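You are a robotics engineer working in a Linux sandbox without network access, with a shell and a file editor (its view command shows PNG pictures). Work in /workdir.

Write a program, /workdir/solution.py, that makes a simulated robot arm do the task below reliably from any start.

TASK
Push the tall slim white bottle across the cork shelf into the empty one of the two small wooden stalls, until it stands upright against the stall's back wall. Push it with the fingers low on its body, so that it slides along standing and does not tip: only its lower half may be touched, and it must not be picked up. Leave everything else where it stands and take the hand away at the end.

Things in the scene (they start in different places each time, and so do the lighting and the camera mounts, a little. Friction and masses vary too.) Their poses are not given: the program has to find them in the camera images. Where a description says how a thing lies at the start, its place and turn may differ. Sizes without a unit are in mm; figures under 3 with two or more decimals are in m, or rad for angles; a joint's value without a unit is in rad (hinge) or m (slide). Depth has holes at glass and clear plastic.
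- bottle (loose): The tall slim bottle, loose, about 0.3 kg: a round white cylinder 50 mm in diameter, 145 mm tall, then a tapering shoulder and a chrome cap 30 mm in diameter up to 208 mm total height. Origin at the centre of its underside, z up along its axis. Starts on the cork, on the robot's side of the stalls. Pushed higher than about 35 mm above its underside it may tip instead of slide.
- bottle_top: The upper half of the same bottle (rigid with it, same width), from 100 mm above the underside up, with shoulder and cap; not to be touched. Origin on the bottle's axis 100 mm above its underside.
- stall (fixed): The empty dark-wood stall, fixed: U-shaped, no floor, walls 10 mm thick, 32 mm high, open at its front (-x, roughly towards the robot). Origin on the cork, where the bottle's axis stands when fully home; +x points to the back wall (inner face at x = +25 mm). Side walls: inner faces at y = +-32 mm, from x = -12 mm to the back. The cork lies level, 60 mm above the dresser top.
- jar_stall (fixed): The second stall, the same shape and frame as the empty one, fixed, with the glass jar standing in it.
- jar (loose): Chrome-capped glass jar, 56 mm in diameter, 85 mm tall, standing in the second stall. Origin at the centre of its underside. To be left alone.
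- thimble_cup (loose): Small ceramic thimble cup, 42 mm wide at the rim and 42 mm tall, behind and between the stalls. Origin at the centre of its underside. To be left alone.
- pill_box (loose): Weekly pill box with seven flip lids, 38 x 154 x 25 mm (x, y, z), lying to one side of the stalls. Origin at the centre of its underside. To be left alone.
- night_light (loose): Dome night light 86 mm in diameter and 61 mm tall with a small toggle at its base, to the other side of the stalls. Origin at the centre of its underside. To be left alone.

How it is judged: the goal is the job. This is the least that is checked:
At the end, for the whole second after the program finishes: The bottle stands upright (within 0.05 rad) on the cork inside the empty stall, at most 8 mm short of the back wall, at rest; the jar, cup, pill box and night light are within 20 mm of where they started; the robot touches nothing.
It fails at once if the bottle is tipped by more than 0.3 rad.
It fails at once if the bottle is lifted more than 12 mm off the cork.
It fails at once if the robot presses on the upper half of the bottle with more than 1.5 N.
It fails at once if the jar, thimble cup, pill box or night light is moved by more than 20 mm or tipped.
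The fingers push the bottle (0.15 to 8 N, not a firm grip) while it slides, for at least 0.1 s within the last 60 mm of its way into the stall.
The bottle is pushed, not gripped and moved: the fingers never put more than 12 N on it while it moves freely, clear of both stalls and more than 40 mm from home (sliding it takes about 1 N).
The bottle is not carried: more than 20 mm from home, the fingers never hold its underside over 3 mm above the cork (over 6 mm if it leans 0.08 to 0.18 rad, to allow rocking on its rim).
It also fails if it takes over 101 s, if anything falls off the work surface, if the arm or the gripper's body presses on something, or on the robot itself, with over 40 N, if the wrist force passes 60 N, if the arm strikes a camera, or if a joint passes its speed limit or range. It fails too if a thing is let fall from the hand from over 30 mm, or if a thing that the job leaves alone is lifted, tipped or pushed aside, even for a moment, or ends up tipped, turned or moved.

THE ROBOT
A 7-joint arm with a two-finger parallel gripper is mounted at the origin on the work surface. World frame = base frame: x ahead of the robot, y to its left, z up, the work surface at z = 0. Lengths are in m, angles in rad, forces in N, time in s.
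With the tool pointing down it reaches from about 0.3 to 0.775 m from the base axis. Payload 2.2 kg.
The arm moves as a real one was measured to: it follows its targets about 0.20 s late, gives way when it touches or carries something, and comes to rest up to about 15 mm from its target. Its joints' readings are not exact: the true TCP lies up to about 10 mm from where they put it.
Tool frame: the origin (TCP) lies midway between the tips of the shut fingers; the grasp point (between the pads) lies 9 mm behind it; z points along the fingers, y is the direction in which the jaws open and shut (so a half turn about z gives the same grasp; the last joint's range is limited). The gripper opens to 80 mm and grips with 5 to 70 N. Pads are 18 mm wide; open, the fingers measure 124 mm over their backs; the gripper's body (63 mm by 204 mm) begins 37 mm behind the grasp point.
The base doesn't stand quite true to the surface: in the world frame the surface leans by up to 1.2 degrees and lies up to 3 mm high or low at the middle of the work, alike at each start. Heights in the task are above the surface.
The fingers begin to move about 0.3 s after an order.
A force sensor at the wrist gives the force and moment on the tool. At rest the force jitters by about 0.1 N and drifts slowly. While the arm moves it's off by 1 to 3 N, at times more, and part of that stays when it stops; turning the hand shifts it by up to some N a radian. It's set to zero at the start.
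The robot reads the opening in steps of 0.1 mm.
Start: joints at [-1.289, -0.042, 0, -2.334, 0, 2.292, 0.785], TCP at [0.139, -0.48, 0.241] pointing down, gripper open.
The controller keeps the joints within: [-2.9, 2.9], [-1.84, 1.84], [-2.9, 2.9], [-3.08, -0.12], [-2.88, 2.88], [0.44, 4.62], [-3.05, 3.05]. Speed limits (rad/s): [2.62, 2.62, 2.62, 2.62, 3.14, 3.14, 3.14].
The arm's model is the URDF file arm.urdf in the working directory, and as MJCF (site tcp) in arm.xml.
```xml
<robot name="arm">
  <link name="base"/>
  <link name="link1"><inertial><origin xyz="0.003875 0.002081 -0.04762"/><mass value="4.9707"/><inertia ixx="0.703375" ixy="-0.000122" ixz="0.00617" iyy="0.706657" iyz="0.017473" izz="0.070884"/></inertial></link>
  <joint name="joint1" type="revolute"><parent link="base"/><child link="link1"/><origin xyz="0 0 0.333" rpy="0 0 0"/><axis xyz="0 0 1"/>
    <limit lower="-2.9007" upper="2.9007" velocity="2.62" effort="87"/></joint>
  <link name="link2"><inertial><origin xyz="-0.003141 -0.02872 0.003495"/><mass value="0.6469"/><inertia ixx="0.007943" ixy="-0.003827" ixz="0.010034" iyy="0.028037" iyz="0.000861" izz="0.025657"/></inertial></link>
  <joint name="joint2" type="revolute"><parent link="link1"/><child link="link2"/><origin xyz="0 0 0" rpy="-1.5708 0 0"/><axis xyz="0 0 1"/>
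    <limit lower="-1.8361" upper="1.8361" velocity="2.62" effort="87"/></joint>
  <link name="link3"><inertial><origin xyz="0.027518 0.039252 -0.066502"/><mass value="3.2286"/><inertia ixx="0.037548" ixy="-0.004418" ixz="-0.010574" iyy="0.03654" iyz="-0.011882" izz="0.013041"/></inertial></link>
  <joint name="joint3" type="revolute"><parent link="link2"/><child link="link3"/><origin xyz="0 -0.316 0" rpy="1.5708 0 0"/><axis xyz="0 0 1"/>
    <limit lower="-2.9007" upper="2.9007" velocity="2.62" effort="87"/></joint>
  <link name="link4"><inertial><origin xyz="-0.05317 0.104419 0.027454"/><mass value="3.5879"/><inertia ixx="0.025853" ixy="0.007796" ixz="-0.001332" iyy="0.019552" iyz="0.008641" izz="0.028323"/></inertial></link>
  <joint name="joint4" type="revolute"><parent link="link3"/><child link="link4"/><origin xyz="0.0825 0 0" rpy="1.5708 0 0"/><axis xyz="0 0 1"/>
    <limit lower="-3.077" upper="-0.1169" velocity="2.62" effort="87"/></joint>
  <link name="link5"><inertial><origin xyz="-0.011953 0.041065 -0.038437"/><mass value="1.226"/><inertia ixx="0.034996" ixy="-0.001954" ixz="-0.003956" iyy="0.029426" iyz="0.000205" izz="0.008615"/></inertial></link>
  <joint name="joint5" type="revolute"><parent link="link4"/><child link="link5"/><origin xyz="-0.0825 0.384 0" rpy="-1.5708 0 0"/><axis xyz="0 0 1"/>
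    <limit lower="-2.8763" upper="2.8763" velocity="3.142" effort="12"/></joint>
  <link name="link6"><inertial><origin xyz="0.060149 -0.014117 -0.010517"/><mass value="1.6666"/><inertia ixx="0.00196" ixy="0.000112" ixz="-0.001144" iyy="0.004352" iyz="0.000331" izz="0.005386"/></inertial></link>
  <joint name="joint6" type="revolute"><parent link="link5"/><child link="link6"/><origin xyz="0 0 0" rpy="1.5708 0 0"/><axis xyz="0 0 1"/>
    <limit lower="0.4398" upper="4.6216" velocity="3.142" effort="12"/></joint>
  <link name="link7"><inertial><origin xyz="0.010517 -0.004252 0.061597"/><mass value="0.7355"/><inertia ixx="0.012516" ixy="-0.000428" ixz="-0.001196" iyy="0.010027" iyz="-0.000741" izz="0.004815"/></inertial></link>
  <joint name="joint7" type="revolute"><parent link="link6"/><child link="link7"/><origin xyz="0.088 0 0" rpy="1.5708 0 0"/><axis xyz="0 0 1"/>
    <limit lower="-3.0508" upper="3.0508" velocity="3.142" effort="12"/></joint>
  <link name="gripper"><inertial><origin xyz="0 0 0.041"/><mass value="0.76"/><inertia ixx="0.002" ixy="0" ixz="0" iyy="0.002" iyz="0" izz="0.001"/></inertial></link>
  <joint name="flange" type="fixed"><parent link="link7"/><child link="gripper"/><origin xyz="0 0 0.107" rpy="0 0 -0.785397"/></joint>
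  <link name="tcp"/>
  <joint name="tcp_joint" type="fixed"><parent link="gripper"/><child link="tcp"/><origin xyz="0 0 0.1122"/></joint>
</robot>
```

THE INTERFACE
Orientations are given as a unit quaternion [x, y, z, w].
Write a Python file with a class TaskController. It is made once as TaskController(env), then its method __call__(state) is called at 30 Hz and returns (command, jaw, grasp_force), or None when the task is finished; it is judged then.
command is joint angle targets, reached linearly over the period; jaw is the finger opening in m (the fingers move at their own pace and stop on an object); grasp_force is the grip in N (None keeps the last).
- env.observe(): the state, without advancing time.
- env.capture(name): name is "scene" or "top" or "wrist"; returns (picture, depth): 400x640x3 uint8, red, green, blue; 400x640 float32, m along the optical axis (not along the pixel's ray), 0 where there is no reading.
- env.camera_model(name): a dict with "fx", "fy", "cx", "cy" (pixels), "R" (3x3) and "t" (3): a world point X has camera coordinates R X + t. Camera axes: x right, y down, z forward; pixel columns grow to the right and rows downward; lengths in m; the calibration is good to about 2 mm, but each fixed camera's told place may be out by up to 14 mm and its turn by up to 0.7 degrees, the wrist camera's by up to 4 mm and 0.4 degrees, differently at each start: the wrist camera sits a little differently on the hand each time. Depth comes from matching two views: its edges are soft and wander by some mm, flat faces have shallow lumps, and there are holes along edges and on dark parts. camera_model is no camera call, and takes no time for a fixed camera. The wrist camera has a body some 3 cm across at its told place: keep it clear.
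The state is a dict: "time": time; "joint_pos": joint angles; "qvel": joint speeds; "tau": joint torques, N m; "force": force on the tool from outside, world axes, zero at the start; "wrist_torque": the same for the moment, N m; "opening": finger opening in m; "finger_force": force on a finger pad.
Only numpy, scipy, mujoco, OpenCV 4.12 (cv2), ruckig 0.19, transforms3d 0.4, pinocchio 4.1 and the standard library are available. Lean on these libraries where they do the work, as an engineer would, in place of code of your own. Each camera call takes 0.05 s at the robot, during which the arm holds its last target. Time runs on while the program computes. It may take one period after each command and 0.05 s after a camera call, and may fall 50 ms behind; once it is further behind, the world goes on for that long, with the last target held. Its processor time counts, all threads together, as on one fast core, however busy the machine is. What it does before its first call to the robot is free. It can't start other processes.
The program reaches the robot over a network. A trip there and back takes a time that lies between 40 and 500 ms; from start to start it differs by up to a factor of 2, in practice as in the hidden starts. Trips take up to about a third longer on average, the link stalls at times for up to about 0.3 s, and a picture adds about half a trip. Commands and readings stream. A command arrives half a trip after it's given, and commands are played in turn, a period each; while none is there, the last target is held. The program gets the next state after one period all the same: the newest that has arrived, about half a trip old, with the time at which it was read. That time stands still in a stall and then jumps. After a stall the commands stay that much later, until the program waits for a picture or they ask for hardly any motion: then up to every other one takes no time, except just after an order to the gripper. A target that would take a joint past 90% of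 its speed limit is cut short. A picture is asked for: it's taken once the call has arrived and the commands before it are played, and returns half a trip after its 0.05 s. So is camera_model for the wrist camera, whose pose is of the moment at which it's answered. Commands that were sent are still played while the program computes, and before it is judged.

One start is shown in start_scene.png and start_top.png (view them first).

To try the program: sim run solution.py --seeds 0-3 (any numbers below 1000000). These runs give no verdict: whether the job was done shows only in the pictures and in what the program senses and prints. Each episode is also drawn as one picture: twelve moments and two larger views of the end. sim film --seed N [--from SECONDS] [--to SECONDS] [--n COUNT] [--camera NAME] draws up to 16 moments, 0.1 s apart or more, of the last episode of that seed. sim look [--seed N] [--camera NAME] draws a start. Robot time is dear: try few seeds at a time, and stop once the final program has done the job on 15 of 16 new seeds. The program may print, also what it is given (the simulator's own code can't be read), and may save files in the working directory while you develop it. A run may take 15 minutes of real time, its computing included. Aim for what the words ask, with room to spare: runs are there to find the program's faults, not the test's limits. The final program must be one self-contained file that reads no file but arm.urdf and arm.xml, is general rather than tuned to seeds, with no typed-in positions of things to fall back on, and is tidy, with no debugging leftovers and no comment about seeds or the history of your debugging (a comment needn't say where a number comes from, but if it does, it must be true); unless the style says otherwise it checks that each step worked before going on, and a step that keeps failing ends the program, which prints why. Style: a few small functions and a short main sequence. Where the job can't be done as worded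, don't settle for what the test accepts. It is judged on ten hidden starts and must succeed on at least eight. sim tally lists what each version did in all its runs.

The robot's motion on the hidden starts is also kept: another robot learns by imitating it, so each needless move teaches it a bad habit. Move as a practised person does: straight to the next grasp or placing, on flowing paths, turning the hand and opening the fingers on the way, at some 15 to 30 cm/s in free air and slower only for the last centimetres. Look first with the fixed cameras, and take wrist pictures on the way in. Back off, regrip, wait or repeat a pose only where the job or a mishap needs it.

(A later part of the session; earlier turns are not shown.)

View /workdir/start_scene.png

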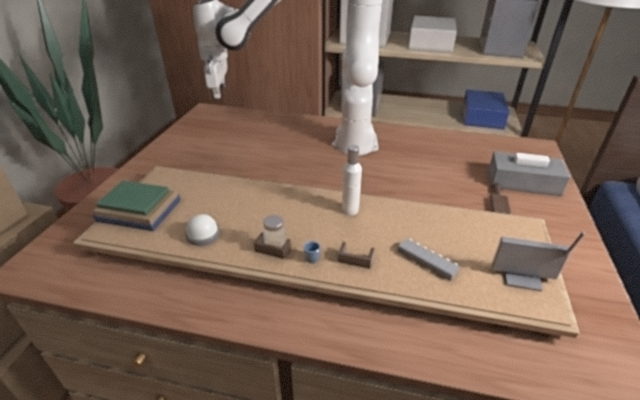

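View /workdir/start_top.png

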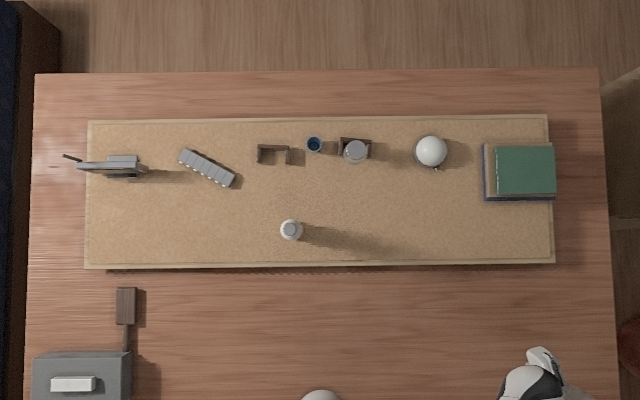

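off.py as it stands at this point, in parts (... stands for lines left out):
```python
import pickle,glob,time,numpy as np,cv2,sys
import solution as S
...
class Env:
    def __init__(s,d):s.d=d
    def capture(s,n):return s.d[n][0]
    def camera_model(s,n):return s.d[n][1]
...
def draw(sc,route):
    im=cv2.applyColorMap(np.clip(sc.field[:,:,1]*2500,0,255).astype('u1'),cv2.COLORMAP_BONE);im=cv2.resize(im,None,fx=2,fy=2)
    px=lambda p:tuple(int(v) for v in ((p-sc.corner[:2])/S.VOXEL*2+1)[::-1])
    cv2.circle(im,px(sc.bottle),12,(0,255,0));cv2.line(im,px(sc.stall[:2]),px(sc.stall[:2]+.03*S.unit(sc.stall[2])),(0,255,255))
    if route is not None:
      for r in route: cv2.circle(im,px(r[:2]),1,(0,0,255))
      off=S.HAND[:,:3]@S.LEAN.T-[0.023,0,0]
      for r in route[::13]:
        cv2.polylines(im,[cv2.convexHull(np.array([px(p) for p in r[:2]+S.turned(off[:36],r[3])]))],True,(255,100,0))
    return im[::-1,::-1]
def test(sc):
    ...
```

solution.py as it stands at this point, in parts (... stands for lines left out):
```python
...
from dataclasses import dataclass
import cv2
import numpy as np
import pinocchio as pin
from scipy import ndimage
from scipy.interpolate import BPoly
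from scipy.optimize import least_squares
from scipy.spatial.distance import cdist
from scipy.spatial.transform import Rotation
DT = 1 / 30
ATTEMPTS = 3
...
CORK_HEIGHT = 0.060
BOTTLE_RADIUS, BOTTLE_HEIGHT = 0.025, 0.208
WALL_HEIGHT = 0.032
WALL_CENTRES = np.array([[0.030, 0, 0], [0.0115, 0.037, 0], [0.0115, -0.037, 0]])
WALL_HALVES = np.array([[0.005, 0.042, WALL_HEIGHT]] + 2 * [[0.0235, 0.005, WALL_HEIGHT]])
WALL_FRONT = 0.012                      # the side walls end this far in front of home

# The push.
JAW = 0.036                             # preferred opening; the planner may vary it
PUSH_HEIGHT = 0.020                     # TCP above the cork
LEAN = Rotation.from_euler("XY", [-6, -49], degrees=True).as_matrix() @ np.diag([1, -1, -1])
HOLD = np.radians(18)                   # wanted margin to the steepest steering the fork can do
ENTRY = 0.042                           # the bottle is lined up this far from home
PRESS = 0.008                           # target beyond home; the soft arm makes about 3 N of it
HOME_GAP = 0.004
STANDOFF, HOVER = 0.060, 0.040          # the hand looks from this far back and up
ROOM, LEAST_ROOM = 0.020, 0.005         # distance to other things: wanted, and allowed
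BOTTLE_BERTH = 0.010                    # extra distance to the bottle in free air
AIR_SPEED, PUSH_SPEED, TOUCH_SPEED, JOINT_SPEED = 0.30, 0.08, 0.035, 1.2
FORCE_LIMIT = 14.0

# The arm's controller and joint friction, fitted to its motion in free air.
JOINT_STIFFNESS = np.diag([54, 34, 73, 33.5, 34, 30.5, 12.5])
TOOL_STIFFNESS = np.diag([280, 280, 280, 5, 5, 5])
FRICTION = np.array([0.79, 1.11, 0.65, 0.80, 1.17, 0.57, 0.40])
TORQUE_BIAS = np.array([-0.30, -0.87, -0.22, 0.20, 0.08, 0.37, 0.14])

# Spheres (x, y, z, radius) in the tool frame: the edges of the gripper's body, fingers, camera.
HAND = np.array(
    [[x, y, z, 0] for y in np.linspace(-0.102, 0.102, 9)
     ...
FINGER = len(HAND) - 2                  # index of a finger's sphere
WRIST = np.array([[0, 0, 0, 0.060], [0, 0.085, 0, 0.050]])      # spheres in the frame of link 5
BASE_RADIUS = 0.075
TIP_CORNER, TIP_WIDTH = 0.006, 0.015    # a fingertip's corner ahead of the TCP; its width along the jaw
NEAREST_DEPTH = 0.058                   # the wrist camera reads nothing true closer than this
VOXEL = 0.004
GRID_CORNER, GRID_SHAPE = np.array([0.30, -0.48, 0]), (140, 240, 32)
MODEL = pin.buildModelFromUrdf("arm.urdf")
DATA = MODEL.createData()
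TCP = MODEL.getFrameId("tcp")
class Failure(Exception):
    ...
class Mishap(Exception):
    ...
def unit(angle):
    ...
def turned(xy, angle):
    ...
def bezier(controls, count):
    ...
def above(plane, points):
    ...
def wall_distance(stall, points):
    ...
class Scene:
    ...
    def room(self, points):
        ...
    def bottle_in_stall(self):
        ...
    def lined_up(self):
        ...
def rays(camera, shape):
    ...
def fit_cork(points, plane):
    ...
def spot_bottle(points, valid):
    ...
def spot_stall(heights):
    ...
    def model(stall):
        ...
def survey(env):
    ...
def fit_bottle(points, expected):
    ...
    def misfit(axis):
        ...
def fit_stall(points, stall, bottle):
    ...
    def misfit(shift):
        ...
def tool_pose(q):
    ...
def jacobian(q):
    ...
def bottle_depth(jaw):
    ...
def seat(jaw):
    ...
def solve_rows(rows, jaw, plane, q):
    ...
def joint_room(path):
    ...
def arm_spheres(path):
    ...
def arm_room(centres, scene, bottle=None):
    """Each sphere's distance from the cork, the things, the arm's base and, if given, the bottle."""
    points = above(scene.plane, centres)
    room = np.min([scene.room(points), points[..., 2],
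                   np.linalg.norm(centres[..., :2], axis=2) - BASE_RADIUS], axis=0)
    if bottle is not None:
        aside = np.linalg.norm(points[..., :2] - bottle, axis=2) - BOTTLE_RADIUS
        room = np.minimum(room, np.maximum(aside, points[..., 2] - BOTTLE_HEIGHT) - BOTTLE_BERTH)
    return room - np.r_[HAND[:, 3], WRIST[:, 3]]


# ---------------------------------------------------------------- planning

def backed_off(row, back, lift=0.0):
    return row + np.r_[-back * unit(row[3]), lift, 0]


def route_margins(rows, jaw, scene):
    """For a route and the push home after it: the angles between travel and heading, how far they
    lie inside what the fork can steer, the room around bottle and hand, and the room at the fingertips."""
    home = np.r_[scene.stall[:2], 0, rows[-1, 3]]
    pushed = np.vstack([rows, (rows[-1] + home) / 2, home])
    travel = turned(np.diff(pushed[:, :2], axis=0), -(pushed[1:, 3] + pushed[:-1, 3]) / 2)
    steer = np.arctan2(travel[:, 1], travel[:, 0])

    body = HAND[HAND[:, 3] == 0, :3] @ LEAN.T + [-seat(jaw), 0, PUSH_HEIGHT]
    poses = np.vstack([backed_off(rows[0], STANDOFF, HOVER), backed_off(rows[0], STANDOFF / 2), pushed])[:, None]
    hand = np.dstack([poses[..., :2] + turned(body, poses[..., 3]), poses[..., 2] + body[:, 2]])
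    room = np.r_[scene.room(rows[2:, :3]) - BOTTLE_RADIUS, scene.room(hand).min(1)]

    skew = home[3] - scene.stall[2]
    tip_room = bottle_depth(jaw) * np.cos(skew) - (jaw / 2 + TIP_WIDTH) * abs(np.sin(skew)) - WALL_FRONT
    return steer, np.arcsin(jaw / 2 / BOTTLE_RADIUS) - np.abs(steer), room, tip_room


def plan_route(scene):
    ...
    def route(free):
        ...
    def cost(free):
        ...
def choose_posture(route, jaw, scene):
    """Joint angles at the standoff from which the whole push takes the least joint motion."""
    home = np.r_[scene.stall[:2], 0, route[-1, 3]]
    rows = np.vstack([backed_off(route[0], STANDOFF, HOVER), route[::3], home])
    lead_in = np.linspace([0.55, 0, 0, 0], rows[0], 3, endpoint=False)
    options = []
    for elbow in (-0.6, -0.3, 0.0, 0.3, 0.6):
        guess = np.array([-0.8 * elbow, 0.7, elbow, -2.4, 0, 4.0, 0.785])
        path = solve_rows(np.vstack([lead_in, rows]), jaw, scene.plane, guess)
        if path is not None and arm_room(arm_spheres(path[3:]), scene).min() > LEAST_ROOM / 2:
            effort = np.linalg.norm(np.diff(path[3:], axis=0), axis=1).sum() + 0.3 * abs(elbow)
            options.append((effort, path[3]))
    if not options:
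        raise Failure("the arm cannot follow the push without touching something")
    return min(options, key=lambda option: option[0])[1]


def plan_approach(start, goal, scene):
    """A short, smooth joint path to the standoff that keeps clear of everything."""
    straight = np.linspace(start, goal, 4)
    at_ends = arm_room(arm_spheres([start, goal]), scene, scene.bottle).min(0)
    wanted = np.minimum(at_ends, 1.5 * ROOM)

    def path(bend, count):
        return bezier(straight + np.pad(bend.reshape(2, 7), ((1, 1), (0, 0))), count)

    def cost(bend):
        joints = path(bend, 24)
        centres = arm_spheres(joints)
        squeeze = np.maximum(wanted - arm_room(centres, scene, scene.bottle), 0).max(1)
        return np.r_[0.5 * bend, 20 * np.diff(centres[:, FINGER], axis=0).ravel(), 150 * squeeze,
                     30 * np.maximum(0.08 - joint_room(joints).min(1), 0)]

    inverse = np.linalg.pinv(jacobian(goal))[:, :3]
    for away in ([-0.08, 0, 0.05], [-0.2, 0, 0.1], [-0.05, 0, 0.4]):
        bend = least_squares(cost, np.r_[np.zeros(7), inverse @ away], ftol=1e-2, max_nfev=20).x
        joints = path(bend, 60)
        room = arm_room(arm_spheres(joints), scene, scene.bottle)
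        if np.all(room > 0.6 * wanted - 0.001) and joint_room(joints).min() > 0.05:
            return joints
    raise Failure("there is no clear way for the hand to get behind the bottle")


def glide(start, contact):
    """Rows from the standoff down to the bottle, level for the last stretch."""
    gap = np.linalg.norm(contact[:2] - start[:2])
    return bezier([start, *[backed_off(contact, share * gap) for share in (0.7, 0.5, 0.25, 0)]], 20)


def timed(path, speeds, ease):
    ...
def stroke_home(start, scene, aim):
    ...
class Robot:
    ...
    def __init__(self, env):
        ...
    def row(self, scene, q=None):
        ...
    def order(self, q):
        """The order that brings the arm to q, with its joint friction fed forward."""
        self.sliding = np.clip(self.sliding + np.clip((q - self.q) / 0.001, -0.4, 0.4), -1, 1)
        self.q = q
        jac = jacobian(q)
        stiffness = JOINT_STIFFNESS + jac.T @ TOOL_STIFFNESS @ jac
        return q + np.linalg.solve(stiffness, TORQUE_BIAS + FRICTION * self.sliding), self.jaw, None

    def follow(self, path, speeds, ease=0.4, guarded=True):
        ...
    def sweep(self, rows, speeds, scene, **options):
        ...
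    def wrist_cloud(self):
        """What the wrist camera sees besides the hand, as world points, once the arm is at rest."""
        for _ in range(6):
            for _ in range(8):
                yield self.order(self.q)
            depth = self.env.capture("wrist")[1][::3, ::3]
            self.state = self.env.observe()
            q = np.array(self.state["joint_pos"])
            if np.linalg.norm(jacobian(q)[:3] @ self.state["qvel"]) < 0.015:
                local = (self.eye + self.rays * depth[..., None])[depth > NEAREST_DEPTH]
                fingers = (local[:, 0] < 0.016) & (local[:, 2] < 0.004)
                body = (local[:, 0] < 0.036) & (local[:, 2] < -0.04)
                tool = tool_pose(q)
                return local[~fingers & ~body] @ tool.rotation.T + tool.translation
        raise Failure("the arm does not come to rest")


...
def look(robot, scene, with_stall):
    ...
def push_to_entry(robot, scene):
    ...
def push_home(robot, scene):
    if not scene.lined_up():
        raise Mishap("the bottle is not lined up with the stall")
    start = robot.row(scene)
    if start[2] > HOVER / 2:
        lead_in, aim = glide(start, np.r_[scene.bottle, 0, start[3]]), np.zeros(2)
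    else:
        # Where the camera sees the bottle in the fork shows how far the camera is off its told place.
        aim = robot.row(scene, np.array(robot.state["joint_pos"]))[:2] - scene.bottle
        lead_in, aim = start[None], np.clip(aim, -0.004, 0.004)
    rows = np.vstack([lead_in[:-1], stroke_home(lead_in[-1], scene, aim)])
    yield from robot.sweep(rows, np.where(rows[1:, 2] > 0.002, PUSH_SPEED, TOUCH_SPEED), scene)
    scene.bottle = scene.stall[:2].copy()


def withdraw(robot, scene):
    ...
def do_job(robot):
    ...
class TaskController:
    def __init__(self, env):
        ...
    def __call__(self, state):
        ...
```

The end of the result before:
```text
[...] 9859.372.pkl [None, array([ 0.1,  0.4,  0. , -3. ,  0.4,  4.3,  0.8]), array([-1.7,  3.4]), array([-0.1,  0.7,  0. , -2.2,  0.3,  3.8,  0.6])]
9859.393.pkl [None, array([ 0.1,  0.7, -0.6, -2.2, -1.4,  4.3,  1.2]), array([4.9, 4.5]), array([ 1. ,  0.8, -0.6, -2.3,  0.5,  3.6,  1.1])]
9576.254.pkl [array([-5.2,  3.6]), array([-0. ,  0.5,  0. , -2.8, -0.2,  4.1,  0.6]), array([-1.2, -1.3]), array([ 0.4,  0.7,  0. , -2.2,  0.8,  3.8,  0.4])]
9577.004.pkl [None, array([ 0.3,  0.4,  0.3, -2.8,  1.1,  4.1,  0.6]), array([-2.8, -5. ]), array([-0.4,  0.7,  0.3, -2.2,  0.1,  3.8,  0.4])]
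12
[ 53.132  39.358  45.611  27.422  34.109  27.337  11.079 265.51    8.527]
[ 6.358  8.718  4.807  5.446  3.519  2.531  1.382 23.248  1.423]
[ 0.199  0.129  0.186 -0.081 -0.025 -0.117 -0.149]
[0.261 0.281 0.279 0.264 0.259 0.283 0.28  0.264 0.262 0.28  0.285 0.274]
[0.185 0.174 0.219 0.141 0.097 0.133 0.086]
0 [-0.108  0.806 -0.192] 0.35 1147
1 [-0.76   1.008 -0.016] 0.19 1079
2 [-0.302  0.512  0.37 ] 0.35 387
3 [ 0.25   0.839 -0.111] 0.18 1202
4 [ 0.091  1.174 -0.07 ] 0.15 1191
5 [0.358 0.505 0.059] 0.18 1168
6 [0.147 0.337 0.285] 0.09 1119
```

```bash
cd /workdir; rm pics/look_*; for s in $(seq 42 105); do sim look --seed $s --camera top | sed 's/picture: //' ; done > looks.txt; python -c "
import cv2,numpy as np
ims=[cv2.imread(l.strip()) for l in open('looks.txt')]
c=[i[105:275,165:475].copy() for i in ims]
for k,i in enumerate(c):cv2.putText(i,str(42+k),(3,165),0,.5,(0,0,0))
c+=[c[0]*0]
cv2.imwrite('v1.png',np.vstack([np.hstack(c[r*5:r*5+5]) for r in range(7)]));cv2.imwrite('v3.png',np.vstack([np.hstack(c[r*5:r*5+5]) for r in range(7,13)]))"
```

View /workdir/v1.png

View /workdir/v3.png

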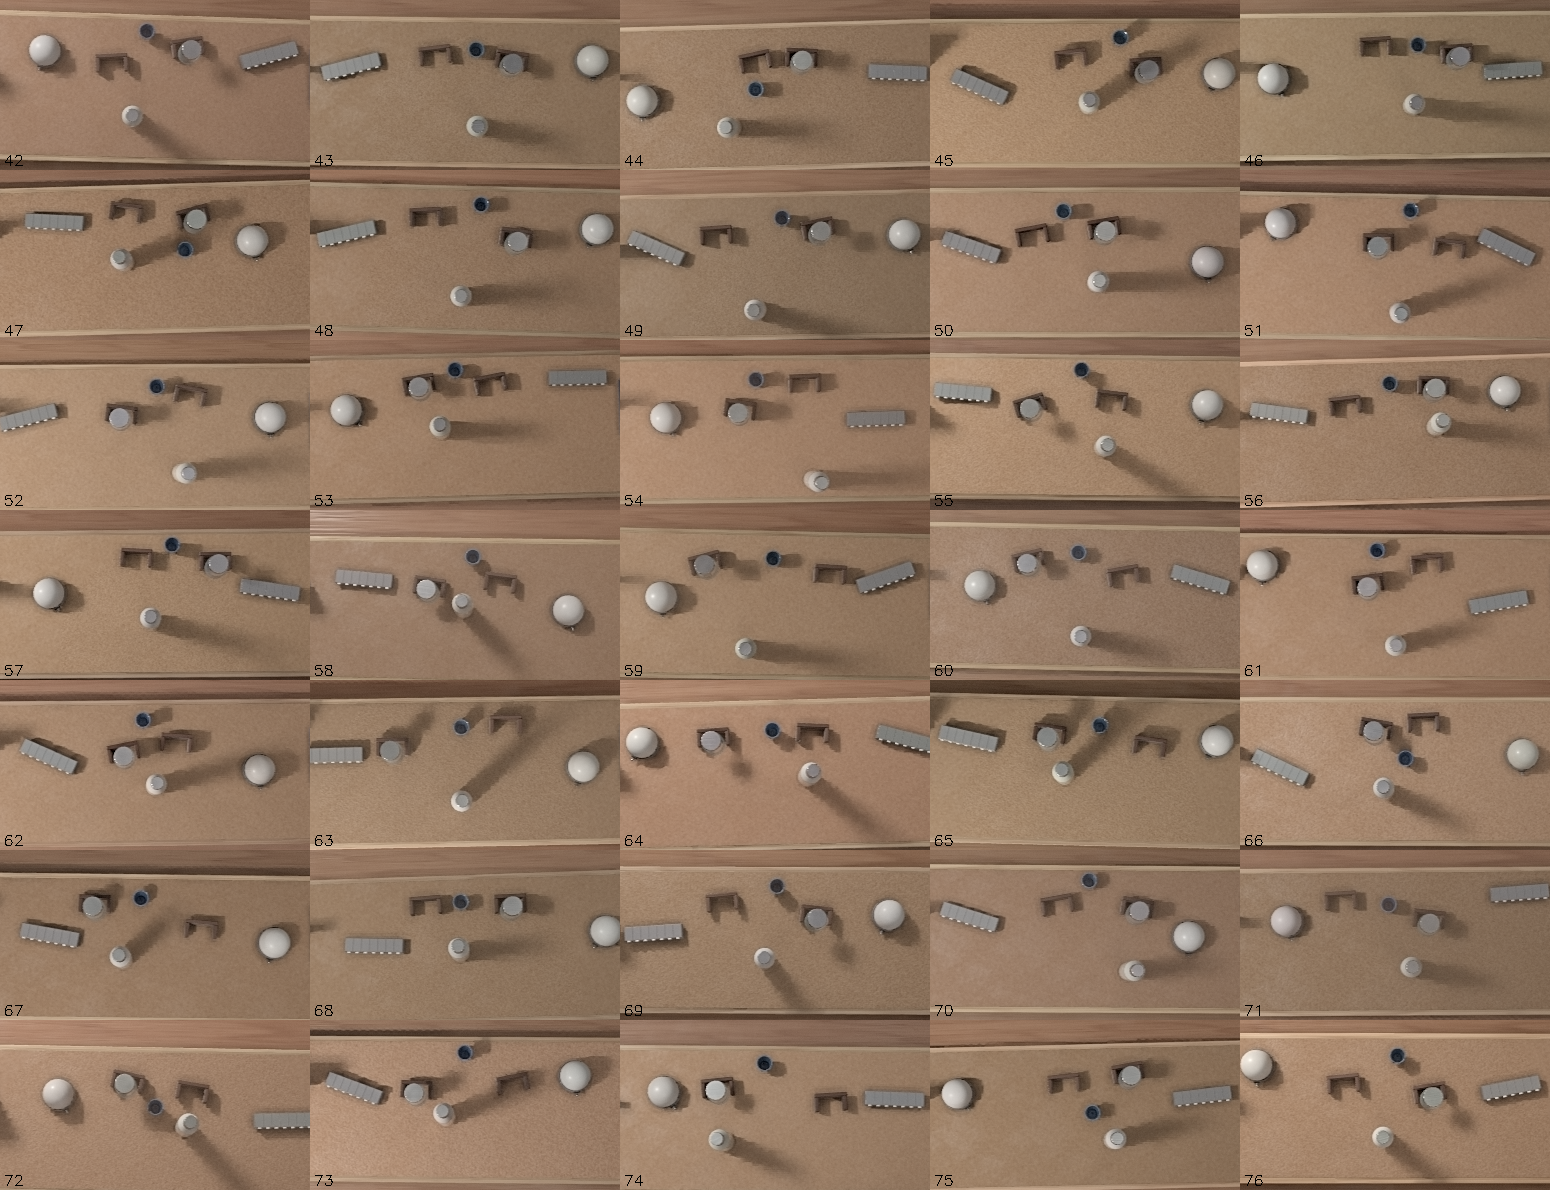

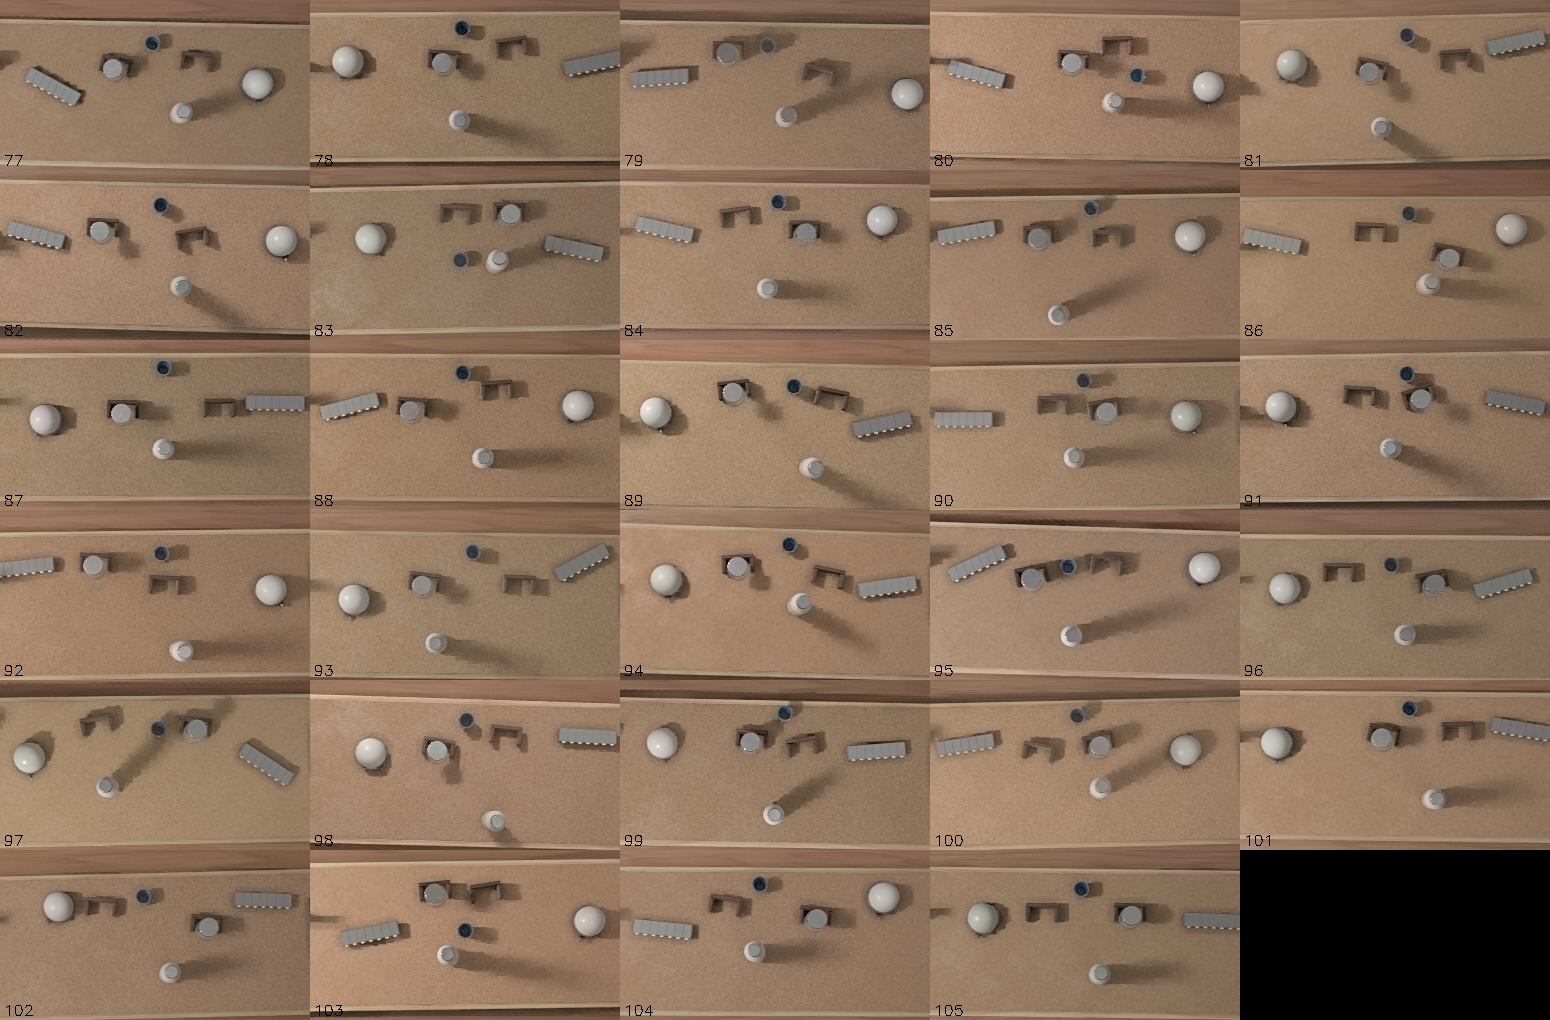

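```bash
cd /workdir; cp solution.py old/v1.py; python - <<'E'
s=open('solution.py').read()
def R(a,b,n=1):
    global s
    assert a in s,a
    s=s.replace(a,b)
a=s.index("JOINT_STIFFNESS = ");b=s.index("# Spheres")
s=s[:a]+'''JOINT_STIFFNESS, TOOL_STIFFNESS = np.diag([53, 38, 55, 30, 34, 28, 11.5]), np.diag([270] * 3 + [7] * 3)
JOINT_DAMPING, TOOL_DAMPING = np.diag([6, 8, 5, 5.3, 3.4, 2.5, 1.5]), np.diag([22] * 3 + [1.3] * 3)
FRICTION = np.array([0.78, 1.03, 0.55, 0.82, 1.16, 0.53, 0.37])
TORQUE_BIAS = np.array([-0.18, -0.80, -0.27, 0.23, 0.09, 0.36, 0.14])

'''+s[b:]
R("fitted to its motion in free air","fitted to its recorded motion")
R('''        """The order that brings the arm to q, with its joint friction fed forward."""
        self.sliding = np.clip(self.sliding + np.clip((q - self.q) / 0.001, -0.4, 0.4), -1, 1)
        self.q = q
        jac = jacobian(q)
        stiffness = JOINT_STIFFNESS + jac.T @ TOOL_STIFFNESS @ jac
        return q + np.linalg.solve(stiffness, TORQUE_BIAS + FRICTION * self.sliding), self.jaw, None
''','''        """The order that brings the arm to q, with its friction and damping fed forward."""
        step, self.q, jac = q - self.q, q, jacobian(q)
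        self.sliding = np.clip(self.sliding + np.clip(step / 0.001, -0.4, 0.4), -1, 1)
        torque = TORQUE_BIAS + FRICTION * self.sliding + (JOINT_DAMPING + jac.T @ TOOL_DAMPING @ jac) @ step / DT
        return q + np.linalg.solve(JOINT_STIFFNESS + jac.T @ TOOL_STIFFNESS @ jac, torque), self.jaw, None
''')
R("BOTTLE_BERTH = 0.010                    # extra distance to the bottle in free air","BERTH = 0.042                           # the same while only the top camera has placed them")
R(" - BOTTLE_BERTH)",")")
R("1.5 * ROOM)","BERTH)");R("0.6 * wanted","0.75 * wanted")
R("STANDOFF, HOVER = 0.060, 0.040          # the hand looks from this far back and up","STANDOFF, HOVER = 0.060, 0.040          # the hand looks from at least this far back and up")
R("PRESS = 0.008                           # target beyond home; the soft arm makes about 3 N of it","PRESS = 0.006                           # target beyond home; the soft arm makes a few N of it")
R("ENTRY = 0.042 ","ENTRY = 0.045 ")
R("gap = np.linalg.norm(contact[:2] - start[:2])","gap = min(np.linalg.norm(contact[:2] - start[:2]), STANDOFF)")
a=s.index("def route_margins");
s=s[:a]+'''def body_room(rows, jaw, scene):
    """The distance of the gripper's body from the things at each hand row."""
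    body = HAND[HAND[:, 3] == 0, :3] @ LEAN.T + [-seat(jaw), 0, PUSH_HEIGHT]
    rows = rows[:, None]
    return scene.room(np.dstack([rows[..., :2] + turned(body, rows[..., 3]), rows[..., 2] + body[:, 2]])).min(1)


'''+s[a:]
a=s.index("    body = HAND[HAND[:, 3] == 0, :3] @ LEAN.T + [-seat(jaw), 0, PUSH_HEIGHT]\n    poses");b=s.index("    skew = home")
s=s[:a]+'''    lead_in = [backed_off(rows[0], STANDOFF * back, HOVER * up) for back, up in [(0.8, 0.4), (0.6, 0.1), (0.3, 0)]]
    room = np.r_[scene.room(rows[2:, :3]) - BOTTLE_RADIUS, body_room(np.vstack([lead_in, pushed]), jaw, scene)]

'''+s[b:]
R('''    rows = np.vstack([backed_off(route[0], STANDOFF, HOVER), route[::3], home])
''','''    standoffs = np.array([backed_off(route[0], STANDOFF, HOVER + up) for up in np.arange(0, 0.11, 0.02)])
    standoff = standoffs[np.minimum(body_room(standoffs, jaw, scene), BERTH).argmax()]
    rows = np.vstack([glide(standoff, route[0])[::4], route[::3], home])
''')
R("aim = start[None], np.clip(aim, -0.004, 0.004)","aim = start[None], np.clip(aim, -0.003, 0.003)")
R("for _ in range(8):\n                yield self.order","for _ in range(6):\n                yield self.order")
open('solution.py','w').write(s)
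E
python synth.py 200; mv data/run_* old/; cat solution.py devtail.py > dev.py; sim run dev.py --seeds 14,21,56,58,73,86 2>&1 | grep -v drawn
```

```text
Counter({'ok': 172, 'there is no way to the stall that keeps ': 28})
steer room Tapp Tpush detour cpu
 [[ 5.382  5.35   2.3    0.667  1.005  0.121 24.   ]
 [16.203  9.846  2.433  1.5    1.007  0.146 32.896]
 [17.545 19.025  2.6    2.067  1.011  0.162 36.   ]
 [17.808 19.844  2.8    2.567  1.018  0.18  36.488]
 [21.407 20.619  2.967  3.175  1.035  0.206 37.197]
 [39.461 21.524  3.7    3.9    1.204  0.288 38.483]
 [45.859 22.016  4.067  4.5    1.402  0.381 39.875]]
seed 14: ran (2.23 s, 0.51 s of it while the program computed)
  peaks (forces smoothed over 0.04 s; joint_speed as a share of its limit): {'wrist_N': 0.04, 'joint_speed': 0.0}
  printed:
    Giving up: there is no way to the stall that keeps the bottle and the hand clear of the other things.
    data/run_1799220278.979.pkl caps 1
seed 21: ran (13.63 s, 0.47 s of it while the program computed)
  peaks (forces smoothed over 0.04 s; joint_speed as a share of its limit): {'wrist_N': 8.23, 'joint_speed': 0.4}
  printed:
    plan bottle [571.4 -41.3] stall [ 667.1  142.4 -178.1] jaw 38.7 hold 8 room 8.0 tip 3.8 h0 37 skew 0 j3 -0.6
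    look t=3.8 dbottle [-11.  -16.6] dstall [0. 0.] dz -4.7 in [ -69.6 -215.9] vs hand [38.1 -3.9] lift 39.7 track [ 4.2 -0.5 -5. ] lean 0.004
    look t=8.7 dbottle [ 1.1 -0.4] dstall [4.2 5.3] dz 0.8 in [-47.   -6.1] vs hand [ 1.1 -1.2] lift 0.5 track [0.3 1.  1.3] lean 0.004
    look t=12.3 dbottle [ 1.2 -1.3] dstall [ 0.4 -1.2] dz 0.6 in [0.7 0. ] vs hand [88.7 -1.8] lift 56.7 track [-2.3 -0.1  5.4] lean 0.002
    The bottle is -0.7 mm short of the back wall, 0.0 mm off centre, and leans 0.002 rad.
    Done.
    data/run_1799220285.772.pkl caps 4
seed 56: ran (2.06 s, 0.36 s of it while the program computed)
  peaks (forces smoothed over 0.04 s; joint_speed as a share of its limit): {'wrist_N': 0.04, 'joint_speed': 0.0}
  printed:
    Giving up: the arm cannot follow the push without touching something.
    data/run_1799220278.831.pkl caps 1
seed 58: ran (2.18 s, 0.52 s of it while the program computed)
  peaks (forces smoothed over 0.04 s; joint_speed as a share of its limit): {'wrist_N': 0.04, 'joint_speed': 0.0}
  printed:
    Giving up: there is no way to the stall that keeps the bottle and the hand clear of the other things.
    data/run_1799220279.045.pkl caps 1
seed 73: ran (2.1 s, 0.34 s of it while the program computed)
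  peaks (forces smoothed over 0.04 s; joint_speed as a share of its limit): {'wrist_N': 0.04, 'joint_speed': 0.0}
  printed:
    Giving up: there is no way to the stall that keeps the bottle and the hand clear of the other things.
    data/run_1799220281.364.pkl caps 1
seed 86: ran (12.92 s, 0.38 s of it while the program computed)
  peaks (forces smoothed over 0.04 s; joint_speed as a share of its limit): {'wrist_N': 7.1, 'joint_speed': 0.38}
  printed:
    plan bottle [543.8 -67. ] stall [675.   75.4 -23.4] jaw 38.5 hold 12 room 11.9 tip 3.9 h0 40 skew 0 j3 -0.6
    look t=3.6 dbottle [ 9.  -5.3] dstall [0. 0.] dz -4.3 in [-118.7 -150.4] vs hand [60.6 -7.3] lift 39.5 track [ 4.3 -0.7 -4.7] lean 0.002
    look t=7.9 dbottle [1.6 1.8] dstall [6.2 5.3] dz 2.4 in [-49.6  -3.6] vs hand [1.1 0.9] lift -2.2 track [0.5 0.9 0.2] lean 0.004
    look t=11.6 dbottle [ 0.4 -1.7] dstall [0.4 1.8] dz 1.0 in [ 0.1 -3.4] vs hand [87.   0.9] lift 56.8 track [-1.6 -1.5  5.8] lean 0.002
    The bottle is -0.1 mm short of the back wall, -3.4 mm off centre, and leans 0.002 rad.
    Done.
    data/run_1799220287.480.pkl caps 4
6 run
```

```bash
cd /workdir; mkdir -p lay; cat > cap2.py <<'E'
import pickle,time
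class TaskController:
    def __init__(s,env):
        n=f'lay/{time.time():.4f}.pkl';pickle.dump({'top':(env.capture('top'),env.camera_model('top'))},open(n,'wb'));print(n)
    def __call__(s,st): return None
E
sim run cap2.py --seeds 44,66,75,80,83,103,72,68,18,32,102,22 > o.txt; python - <<'E'
import re,os,pickle,glob
t=open('o.txt').read()
for s,f in re.findall(r'seed (\d+): ran.*?(lay/\S+)',t,re.S): os.rename(f,f'lay/s{s}.pkl')
for s,f in dict(s14='data/run_1799220278.979.pkl',s21='data/run_1799220285.772.pkl',s56='data/run_1799220278.831.pkl',s58='data/run_1799220279.045.pkl',s73='data/run_1799220281.364.pkl',s86='data/run_1799220287.480.pkl',s1='old/run_1799219859.319.pkl',s2='old/run_1799219859.393.pkl',s12='old/run_1799219859.372.pkl',s24='old/run_1799219858.209.pkl',s3='old/run_1799219577.004.pkl').items():
    d=pickle.load(open(f,'rb'));pickle.dump({'top':(d['caps'][0][1],d['models']['top'])},open(f'lay/{s}.pkl','wb'))
pickle.dump({'top':pickle.load(open(sorted(glob.glob('data/cap*'))[0],'rb'))['top']},open('lay/s0.pkl','wb'))
E
cat > lay.py <<'E'
from off import *
ims=[]
for f in sorted(glob.glob('lay/s*'),key=lambda f:int(f[5:-4])):
    sc=S.survey(Env(pickle.load(open(f,'rb'))));print(f,sc.bottle,sc.stall,end='')
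    im=test(sc)[20:,60:420].copy();cv2.putText(im,f[5:-4],(3,250),0,.6,(0,0,255));ims.append(im)
cv2.imwrite('v1.png',np.vstack([np.hstack(ims[i*4:i*4+4]) for i in range(6)]))
E
sed -i 's/sc.field\[:,:,1\]\*2500/sc.field[:,:,1]*12000/' off.py; OMP_NUM_THREADS=1 python lay.py
```

View /workdir/v1.png

```text
lay/s0.pkl [ 0.579 -0.063] [ 0.682  0.11  -0.213]  FAIL there is no way to the stall that keeps the bottle and the hand clear of the other things
lay/s1.pkl [0.54  0.076] [ 0.619 -0.087  0.177]  steer 9 room 0.008 h0 -43 [ 0.155  0.815  0.6   -2.083  1.566  4.402  0.231] jaw 0.039 T 3.3666666666666667 [0.153 0.013 0.062]
lay/s2.pkl [0.579 0.046] [ 0.687  0.153 -0.191]  steer 18 room 0.010 h0 53 [ 0.103  0.74  -0.6   -2.147 -1.417  4.294  1.158] jaw 0.034 T 2.966666666666667 [0.088 0.013 0.036]
lay/s3.pkl [0.491 0.019] [ 0.707 -0.091  0.003]  steer 18 room 0.022 h0 -18 [ 0.55   0.382  0.    -2.861  0.889  4.063  0.751] jaw 0.036 T 2.966666666666667 [0.092 0.011 0.044]
lay/s12.pkl [ 0.471 -0.065] [ 0.697 -0.118 -0.141]  steer 34 room 0.010 h0 -14 [ 0.105  0.435  0.    -3.003  0.367  4.274  0.786] jaw 0.032 T 2.7 [0.116 0.011 0.052]
lay/s14.pkl [0.582 0.031] [ 0.649 -0.054  0.154]  FAIL there is no way to the stall that keeps the bottle and the hand clear of the other things
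lay/s18.pkl [0.597 0.047] [ 0.669 -0.109 -0.151]  steer 18 room 0.019 h0 -67 [ 0.354  1.107  0.3   -1.246  1.997  4.509 -0.119] jaw 0.037 T 3.9 [0.112 0.013 0.094]
lay/s21.pkl [ 0.571 -0.041] [ 0.667  0.142 -0.178]  steer 8 room 0.008 h0 37 [-0.007  0.654 -0.6   -2.323 -1.276  4.229  1.092] jaw 0.039 T 2.7333333333333334 [0.145 0.013 0.038]
lay/s22.pkl [0.547 0.015] [ 0.688 -0.074  0.009]  FAIL there is no way to the stall that keeps the bottle and the hand clear of the other things
lay/s24.pkl [ 0.584 -0.07 ] [ 0.657 -0.107  0.056]  FAIL there is no way to the stall that keeps the bottle and the hand clear of the other things
lay/s32.pkl [0.58  0.104] [ 0.663 -0.051 -0.06 ]  steer 14 room 0.014 h0 -48 [ 0.206  0.929  0.6   -1.735  1.669  4.487  0.035] jaw 0.039 T 3.6333333333333333 [0.132 0.013 0.114]
lay/s44.pkl [0.527 0.121] [0.69  0.056 0.19 ]  FAIL there is no way to the stall that keeps the bottle and the hand clear of the other things
lay/s56.pkl [ 0.612 -0.12 ] [0.668 0.117 0.066]  FAIL the arm cannot follow the push without touching something
lay/s58.pkl [0.606 0.023] [ 0.67  -0.071 -0.106]  FAIL there is no way to the stall that keeps the bottle and the hand clear of the other things
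lay/s66.pkl [0.533 0.046] [ 0.703 -0.056  0.099]  FAIL the arm cannot follow the push without touching something
lay/s68.pkl [0.608 0.046] [0.726 0.135 0.069]  FAIL there is no way to the stall that keeps the bottle and the hand clear of the other things
lay/s72.pkl [ 0.596 -0.059] [ 0.679 -0.075 -0.149]  steer 40 room 0.014 h0 -10 [ 0.058  0.416  0.    -2.691  0.342  3.969  0.632] jaw 0.035 T 2.8333333333333335 [0.133 0.012 0.038]
lay/s73.pkl [0.574 0.071] [ 0.654 -0.107  0.169]  FAIL there is no way to the stall that keeps the bottle and the hand clear of the other things
lay/s75.pkl [ 0.526 -0.063] [0.667 0.064 0.099]  steer 17 room 0.009 h0 60 [-0.166  0.887 -0.6   -1.958 -1.638  4.46   1.073] jaw 0.036 T 2.7 [0.119 0.013 0.036]
lay/s80.pkl [ 0.552 -0.035] [ 0.698 -0.049  0.06 ]  FAIL there is no way to the stall that keeps the bottle and the hand clear of the other things
lay/s83.pkl [ 0.602 -0.053] [0.724 0.049 0.019]  FAIL the arm cannot follow the push without touching something
lay/s86.pkl [ 0.544 -0.067] [ 0.675  0.075 -0.023]  steer 12 room 0.012 h0 40 [-0.105  0.671 -0.6   -2.302 -1.387  4.28   1.056] jaw 0.039 T 2.6 [0.12  0.012 0.038]
lay/s102.pkl [ 0.531 -0.034] [ 0.705  0.143 -0.059]  steer 18 room 0.020 h0 38 [-0.034  0.606 -0.6   -2.458 -1.28   4.25   0.971] jaw 0.037 T 2.6333333333333333 [0.109 0.012 0.036]
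lay/s103.pkl [0.543 0.06 ] [ 0.702 -0.039  0.119]  steer 15 room 0.005 h0 -60 [ 0.168  0.984  0.6   -1.719  1.752  4.56   0.161] jaw 0.035 T 3.566666666666667 [0.156 0.014 0.112]
```

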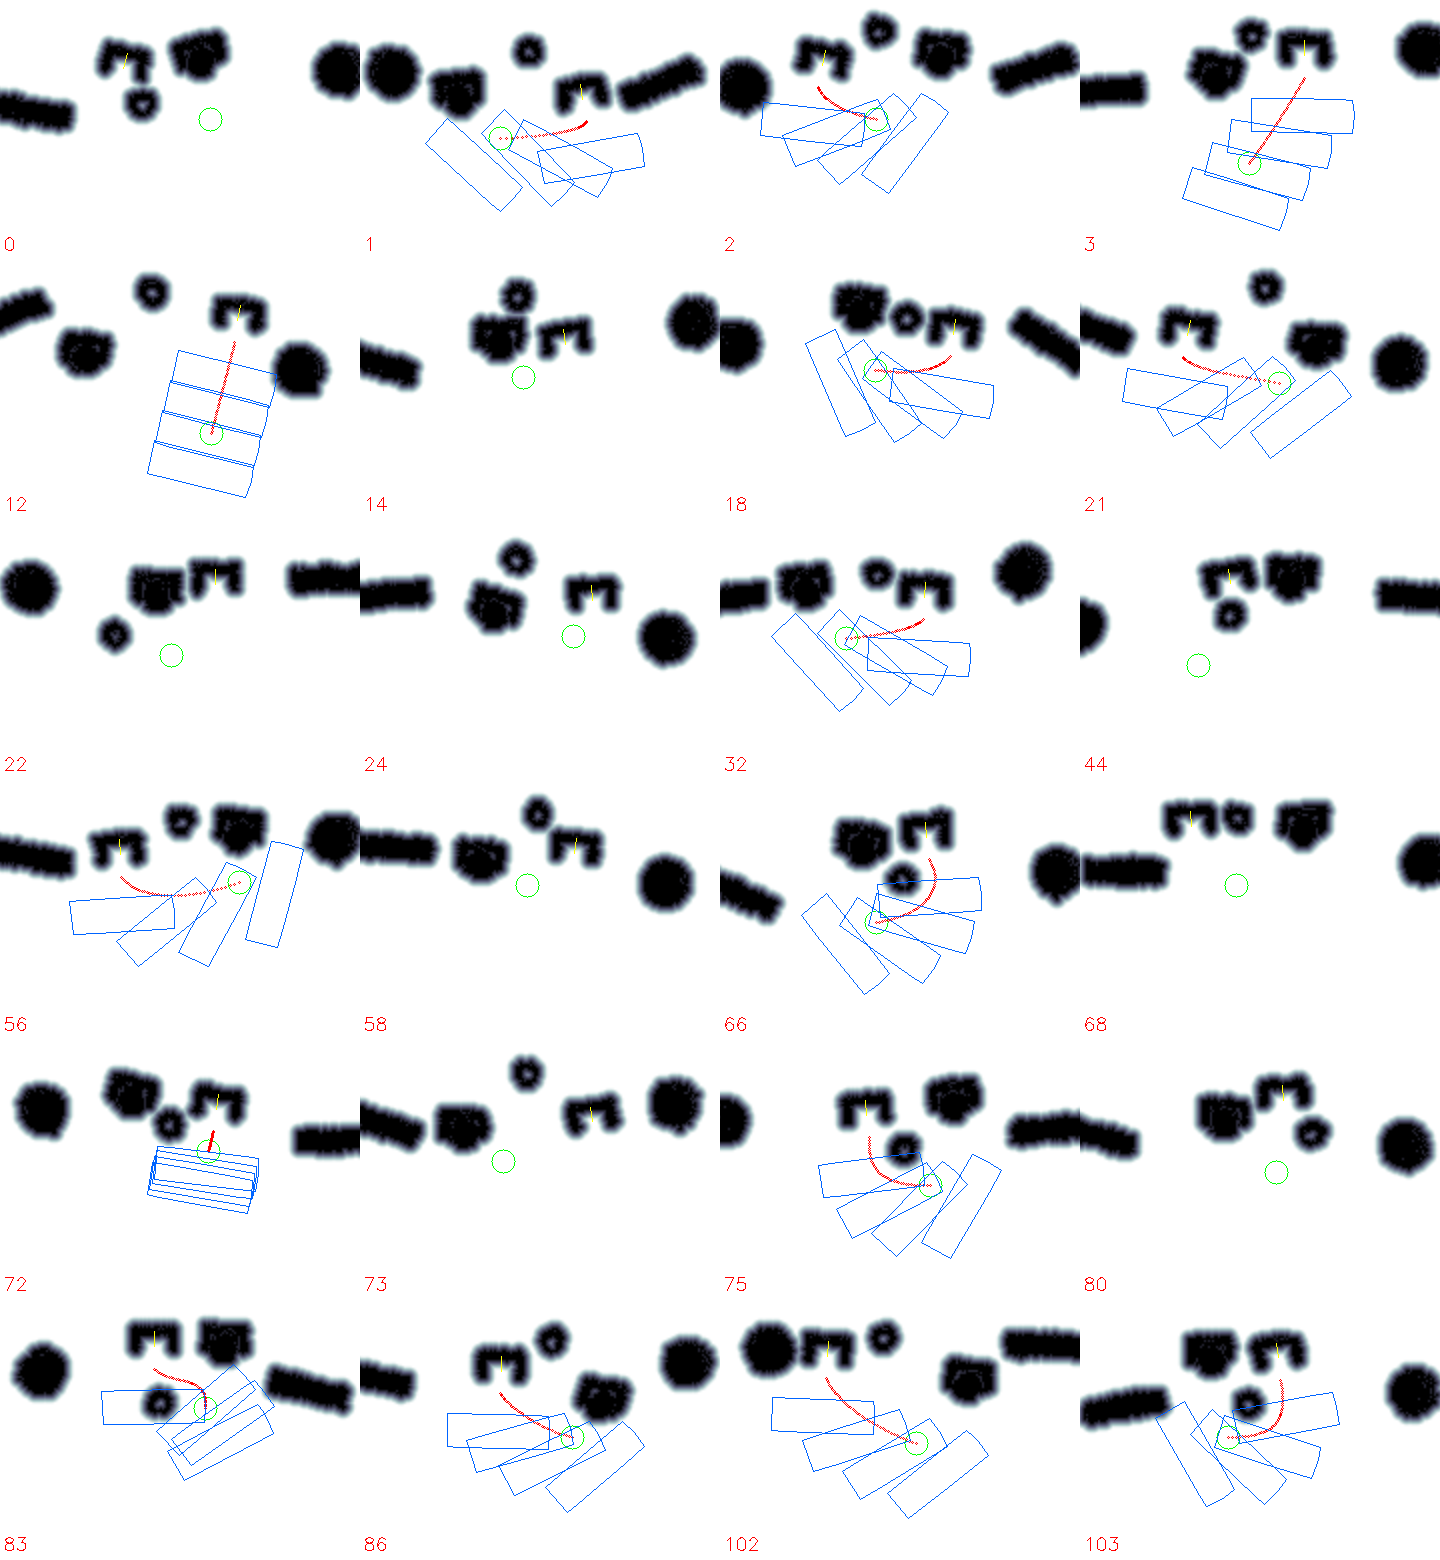

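```bash
cd /workdir; cat > cal.py <<'E'
import pickle,glob,numpy as np,pinocchio as pin
import solution as S
from scipy.optimize import least_squares
np.set_printoptions(precision=1,suppress=True,linewidth=200)
runs=[]
for f in sorted(glob.glob('data/run*')+glob.glob('old/run*')):
    d=pickle.load(open(f,'rb'))
    if len(d['looks'])<2: continue
    o,ray=S.rays(d['models']['wrist'],(400,640));T0=S.tool_pose(np.array(d['log'][0][0]['joint_pos']));eye=T0.actInv(o);rays=ray@T0.rotation
    st=d['looks'][1][5];obs=[]
    for k,((n,c,s),lk) in enumerate(list(zip(d['caps'][1:],d['looks']))[:3]):
        q=np.array(s['joint_pos']);T=S.tool_pose(q);loc=(eye+rays*c[1][...,None])[c[1]>.058];hand=(loc[:,0]<.016)&(loc[:,2]<.004)|(loc[:,0]<.036)&(loc[:,2]<-.04)
        ex=lk[4] if k<2 or np.linalg.norm(lk[4]-b)<.06 else b
        w=(loc@T.rotation.T+T.translation)[~hand][::9];pl=S.fit_cork(w[np.linalg.norm(w[:,:2]-ex,axis=1)<.15],lk[6]);p=S.above(pl,w);b,_=S.fit_bottle(p,ex)
        if k==0: xy,ref=b,lk[4]
        else: xy=S.fit_stall(p,st,b)[:2];ref=d['looks'][0][5][:2]
        nrm=np.r_[-pl[1:],1];obs.append((q,T.actInv(np.r_[xy,pl@np.r_[1,xy]]),T.rotation.T@nrm,ref))
    runs.append(obs)
def res(x,runs,w=1):
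    out=[x[:7]/.01*w];off,pl=x[:7],x[7:10]
    for i,obs in enumerate(runs):
        y=x[10+8*i:18+8*i];out+=[y[:3]/.002,y[3:6]/.004,y[6:]/.012]
        for q,p,n,ref in obs:
            T=S.tool_pose(q+off)*pin.SE3(pin.exp3(y[3:6]),y[:3]);P=T.act(p);N=T.rotation@n
            out+=[(P[:2]-ref-y[6:])/.002,[(P[2]-pl@np.r_[1,P[:2]])/.0007],(N[:2]+pl[1:])/.002]
    return np.concatenate(out)
for w in (1e3,1):
    r=least_squares(res,np.zeros(10+8*len(runs)),args=(runs,w),x_scale=.01);print(len(runs),'cost',r.cost,'off',r.x[:7]*1000,'plane',r.x[7:10]*1000)
    for obs in runs:
        P=[S.tool_pose(o[0]+r.x[:7]).act(o[1]) for o in obs];print('  top err',(P[0][:2]-obs[0][3])*1000,'dstall',((P[1][:2]-obs[1][3])-(P[0][:2]-obs[0][3]))*1000)
E
python cal.py
python - <<'E'
import os;os.chdir('/workdir')
import pickle,glob,numpy as np,cv2,solution as S,off
H=[];o=S.spot_stall
S.spot_stall=lambda h:(H.append(h),o(h))[1]
for f in ['s0','s66','s83','s103','s72','s75']: S.survey(off.Env(pickle.load(open(f'lay/{f}.pkl','rb'))))
ims=[cv2.resize(cv2.applyColorMap(np.clip(h[55:125,80:160][::-1,::-1]*5000,0,255).astype('u1'),cv2.COLORMAP_JET),None,fx=6,fy=6,interpolation=0) for h in H]
cv2.imwrite('v1.png',np.vstack([np.hstack(ims[:3]),np.hstack(ims[3:])]))
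E
```

View /workdir/v1.png

```text
8 cost 167.2267705945306 off [ 0.  0.  0. -0.  0. -0.  0.] plane [ 64.    1.  -13.9]
  top err [-11.1 -16.5] dstall [4.3 5.5]
  top err [ 8.9 -5.2] dstall [6.4 5.3]
  top err [18.5 -2.1] dstall [-1.3 -1.2]
  top err [ 4.6 11.6] dstall [-2.7 -4.6]
  top err [ 26.6 -23.1] dstall [-9.  7.]
  top err [ 20.8 -17.5] dstall [-12.2  -1.3]
  top err [  4.8 -12. ] dstall [-2.1  2.9]
  top err [-14.8  -6.9] dstall [4.9 4.4]
8 cost 44.01064234759671 off [-0.8  6.6  8.   1.1 17.5 -4.6  3.1] plane [64.  -6.9 -5.7]
  top err [ -8.3 -16.3] dstall [-1.6  3.6]
  top err [12.3 -5.2] dstall [1.3 3.9]
  top err [17.4 -3.3] dstall [-4.4  0.6]
  top err [-0.  10.7] dstall [ 0.3 -2.2]
  top err [ 21.1 -21. ] dstall [-4.5  7.1]
  top err [ 13.9 -15.7] dstall [-5.3 -1.3]
  top err [  1.7 -14. ] dstall [-1.4  6. ]
  top err [-11.4  -5.5] dstall [-1.4  1.3]
```

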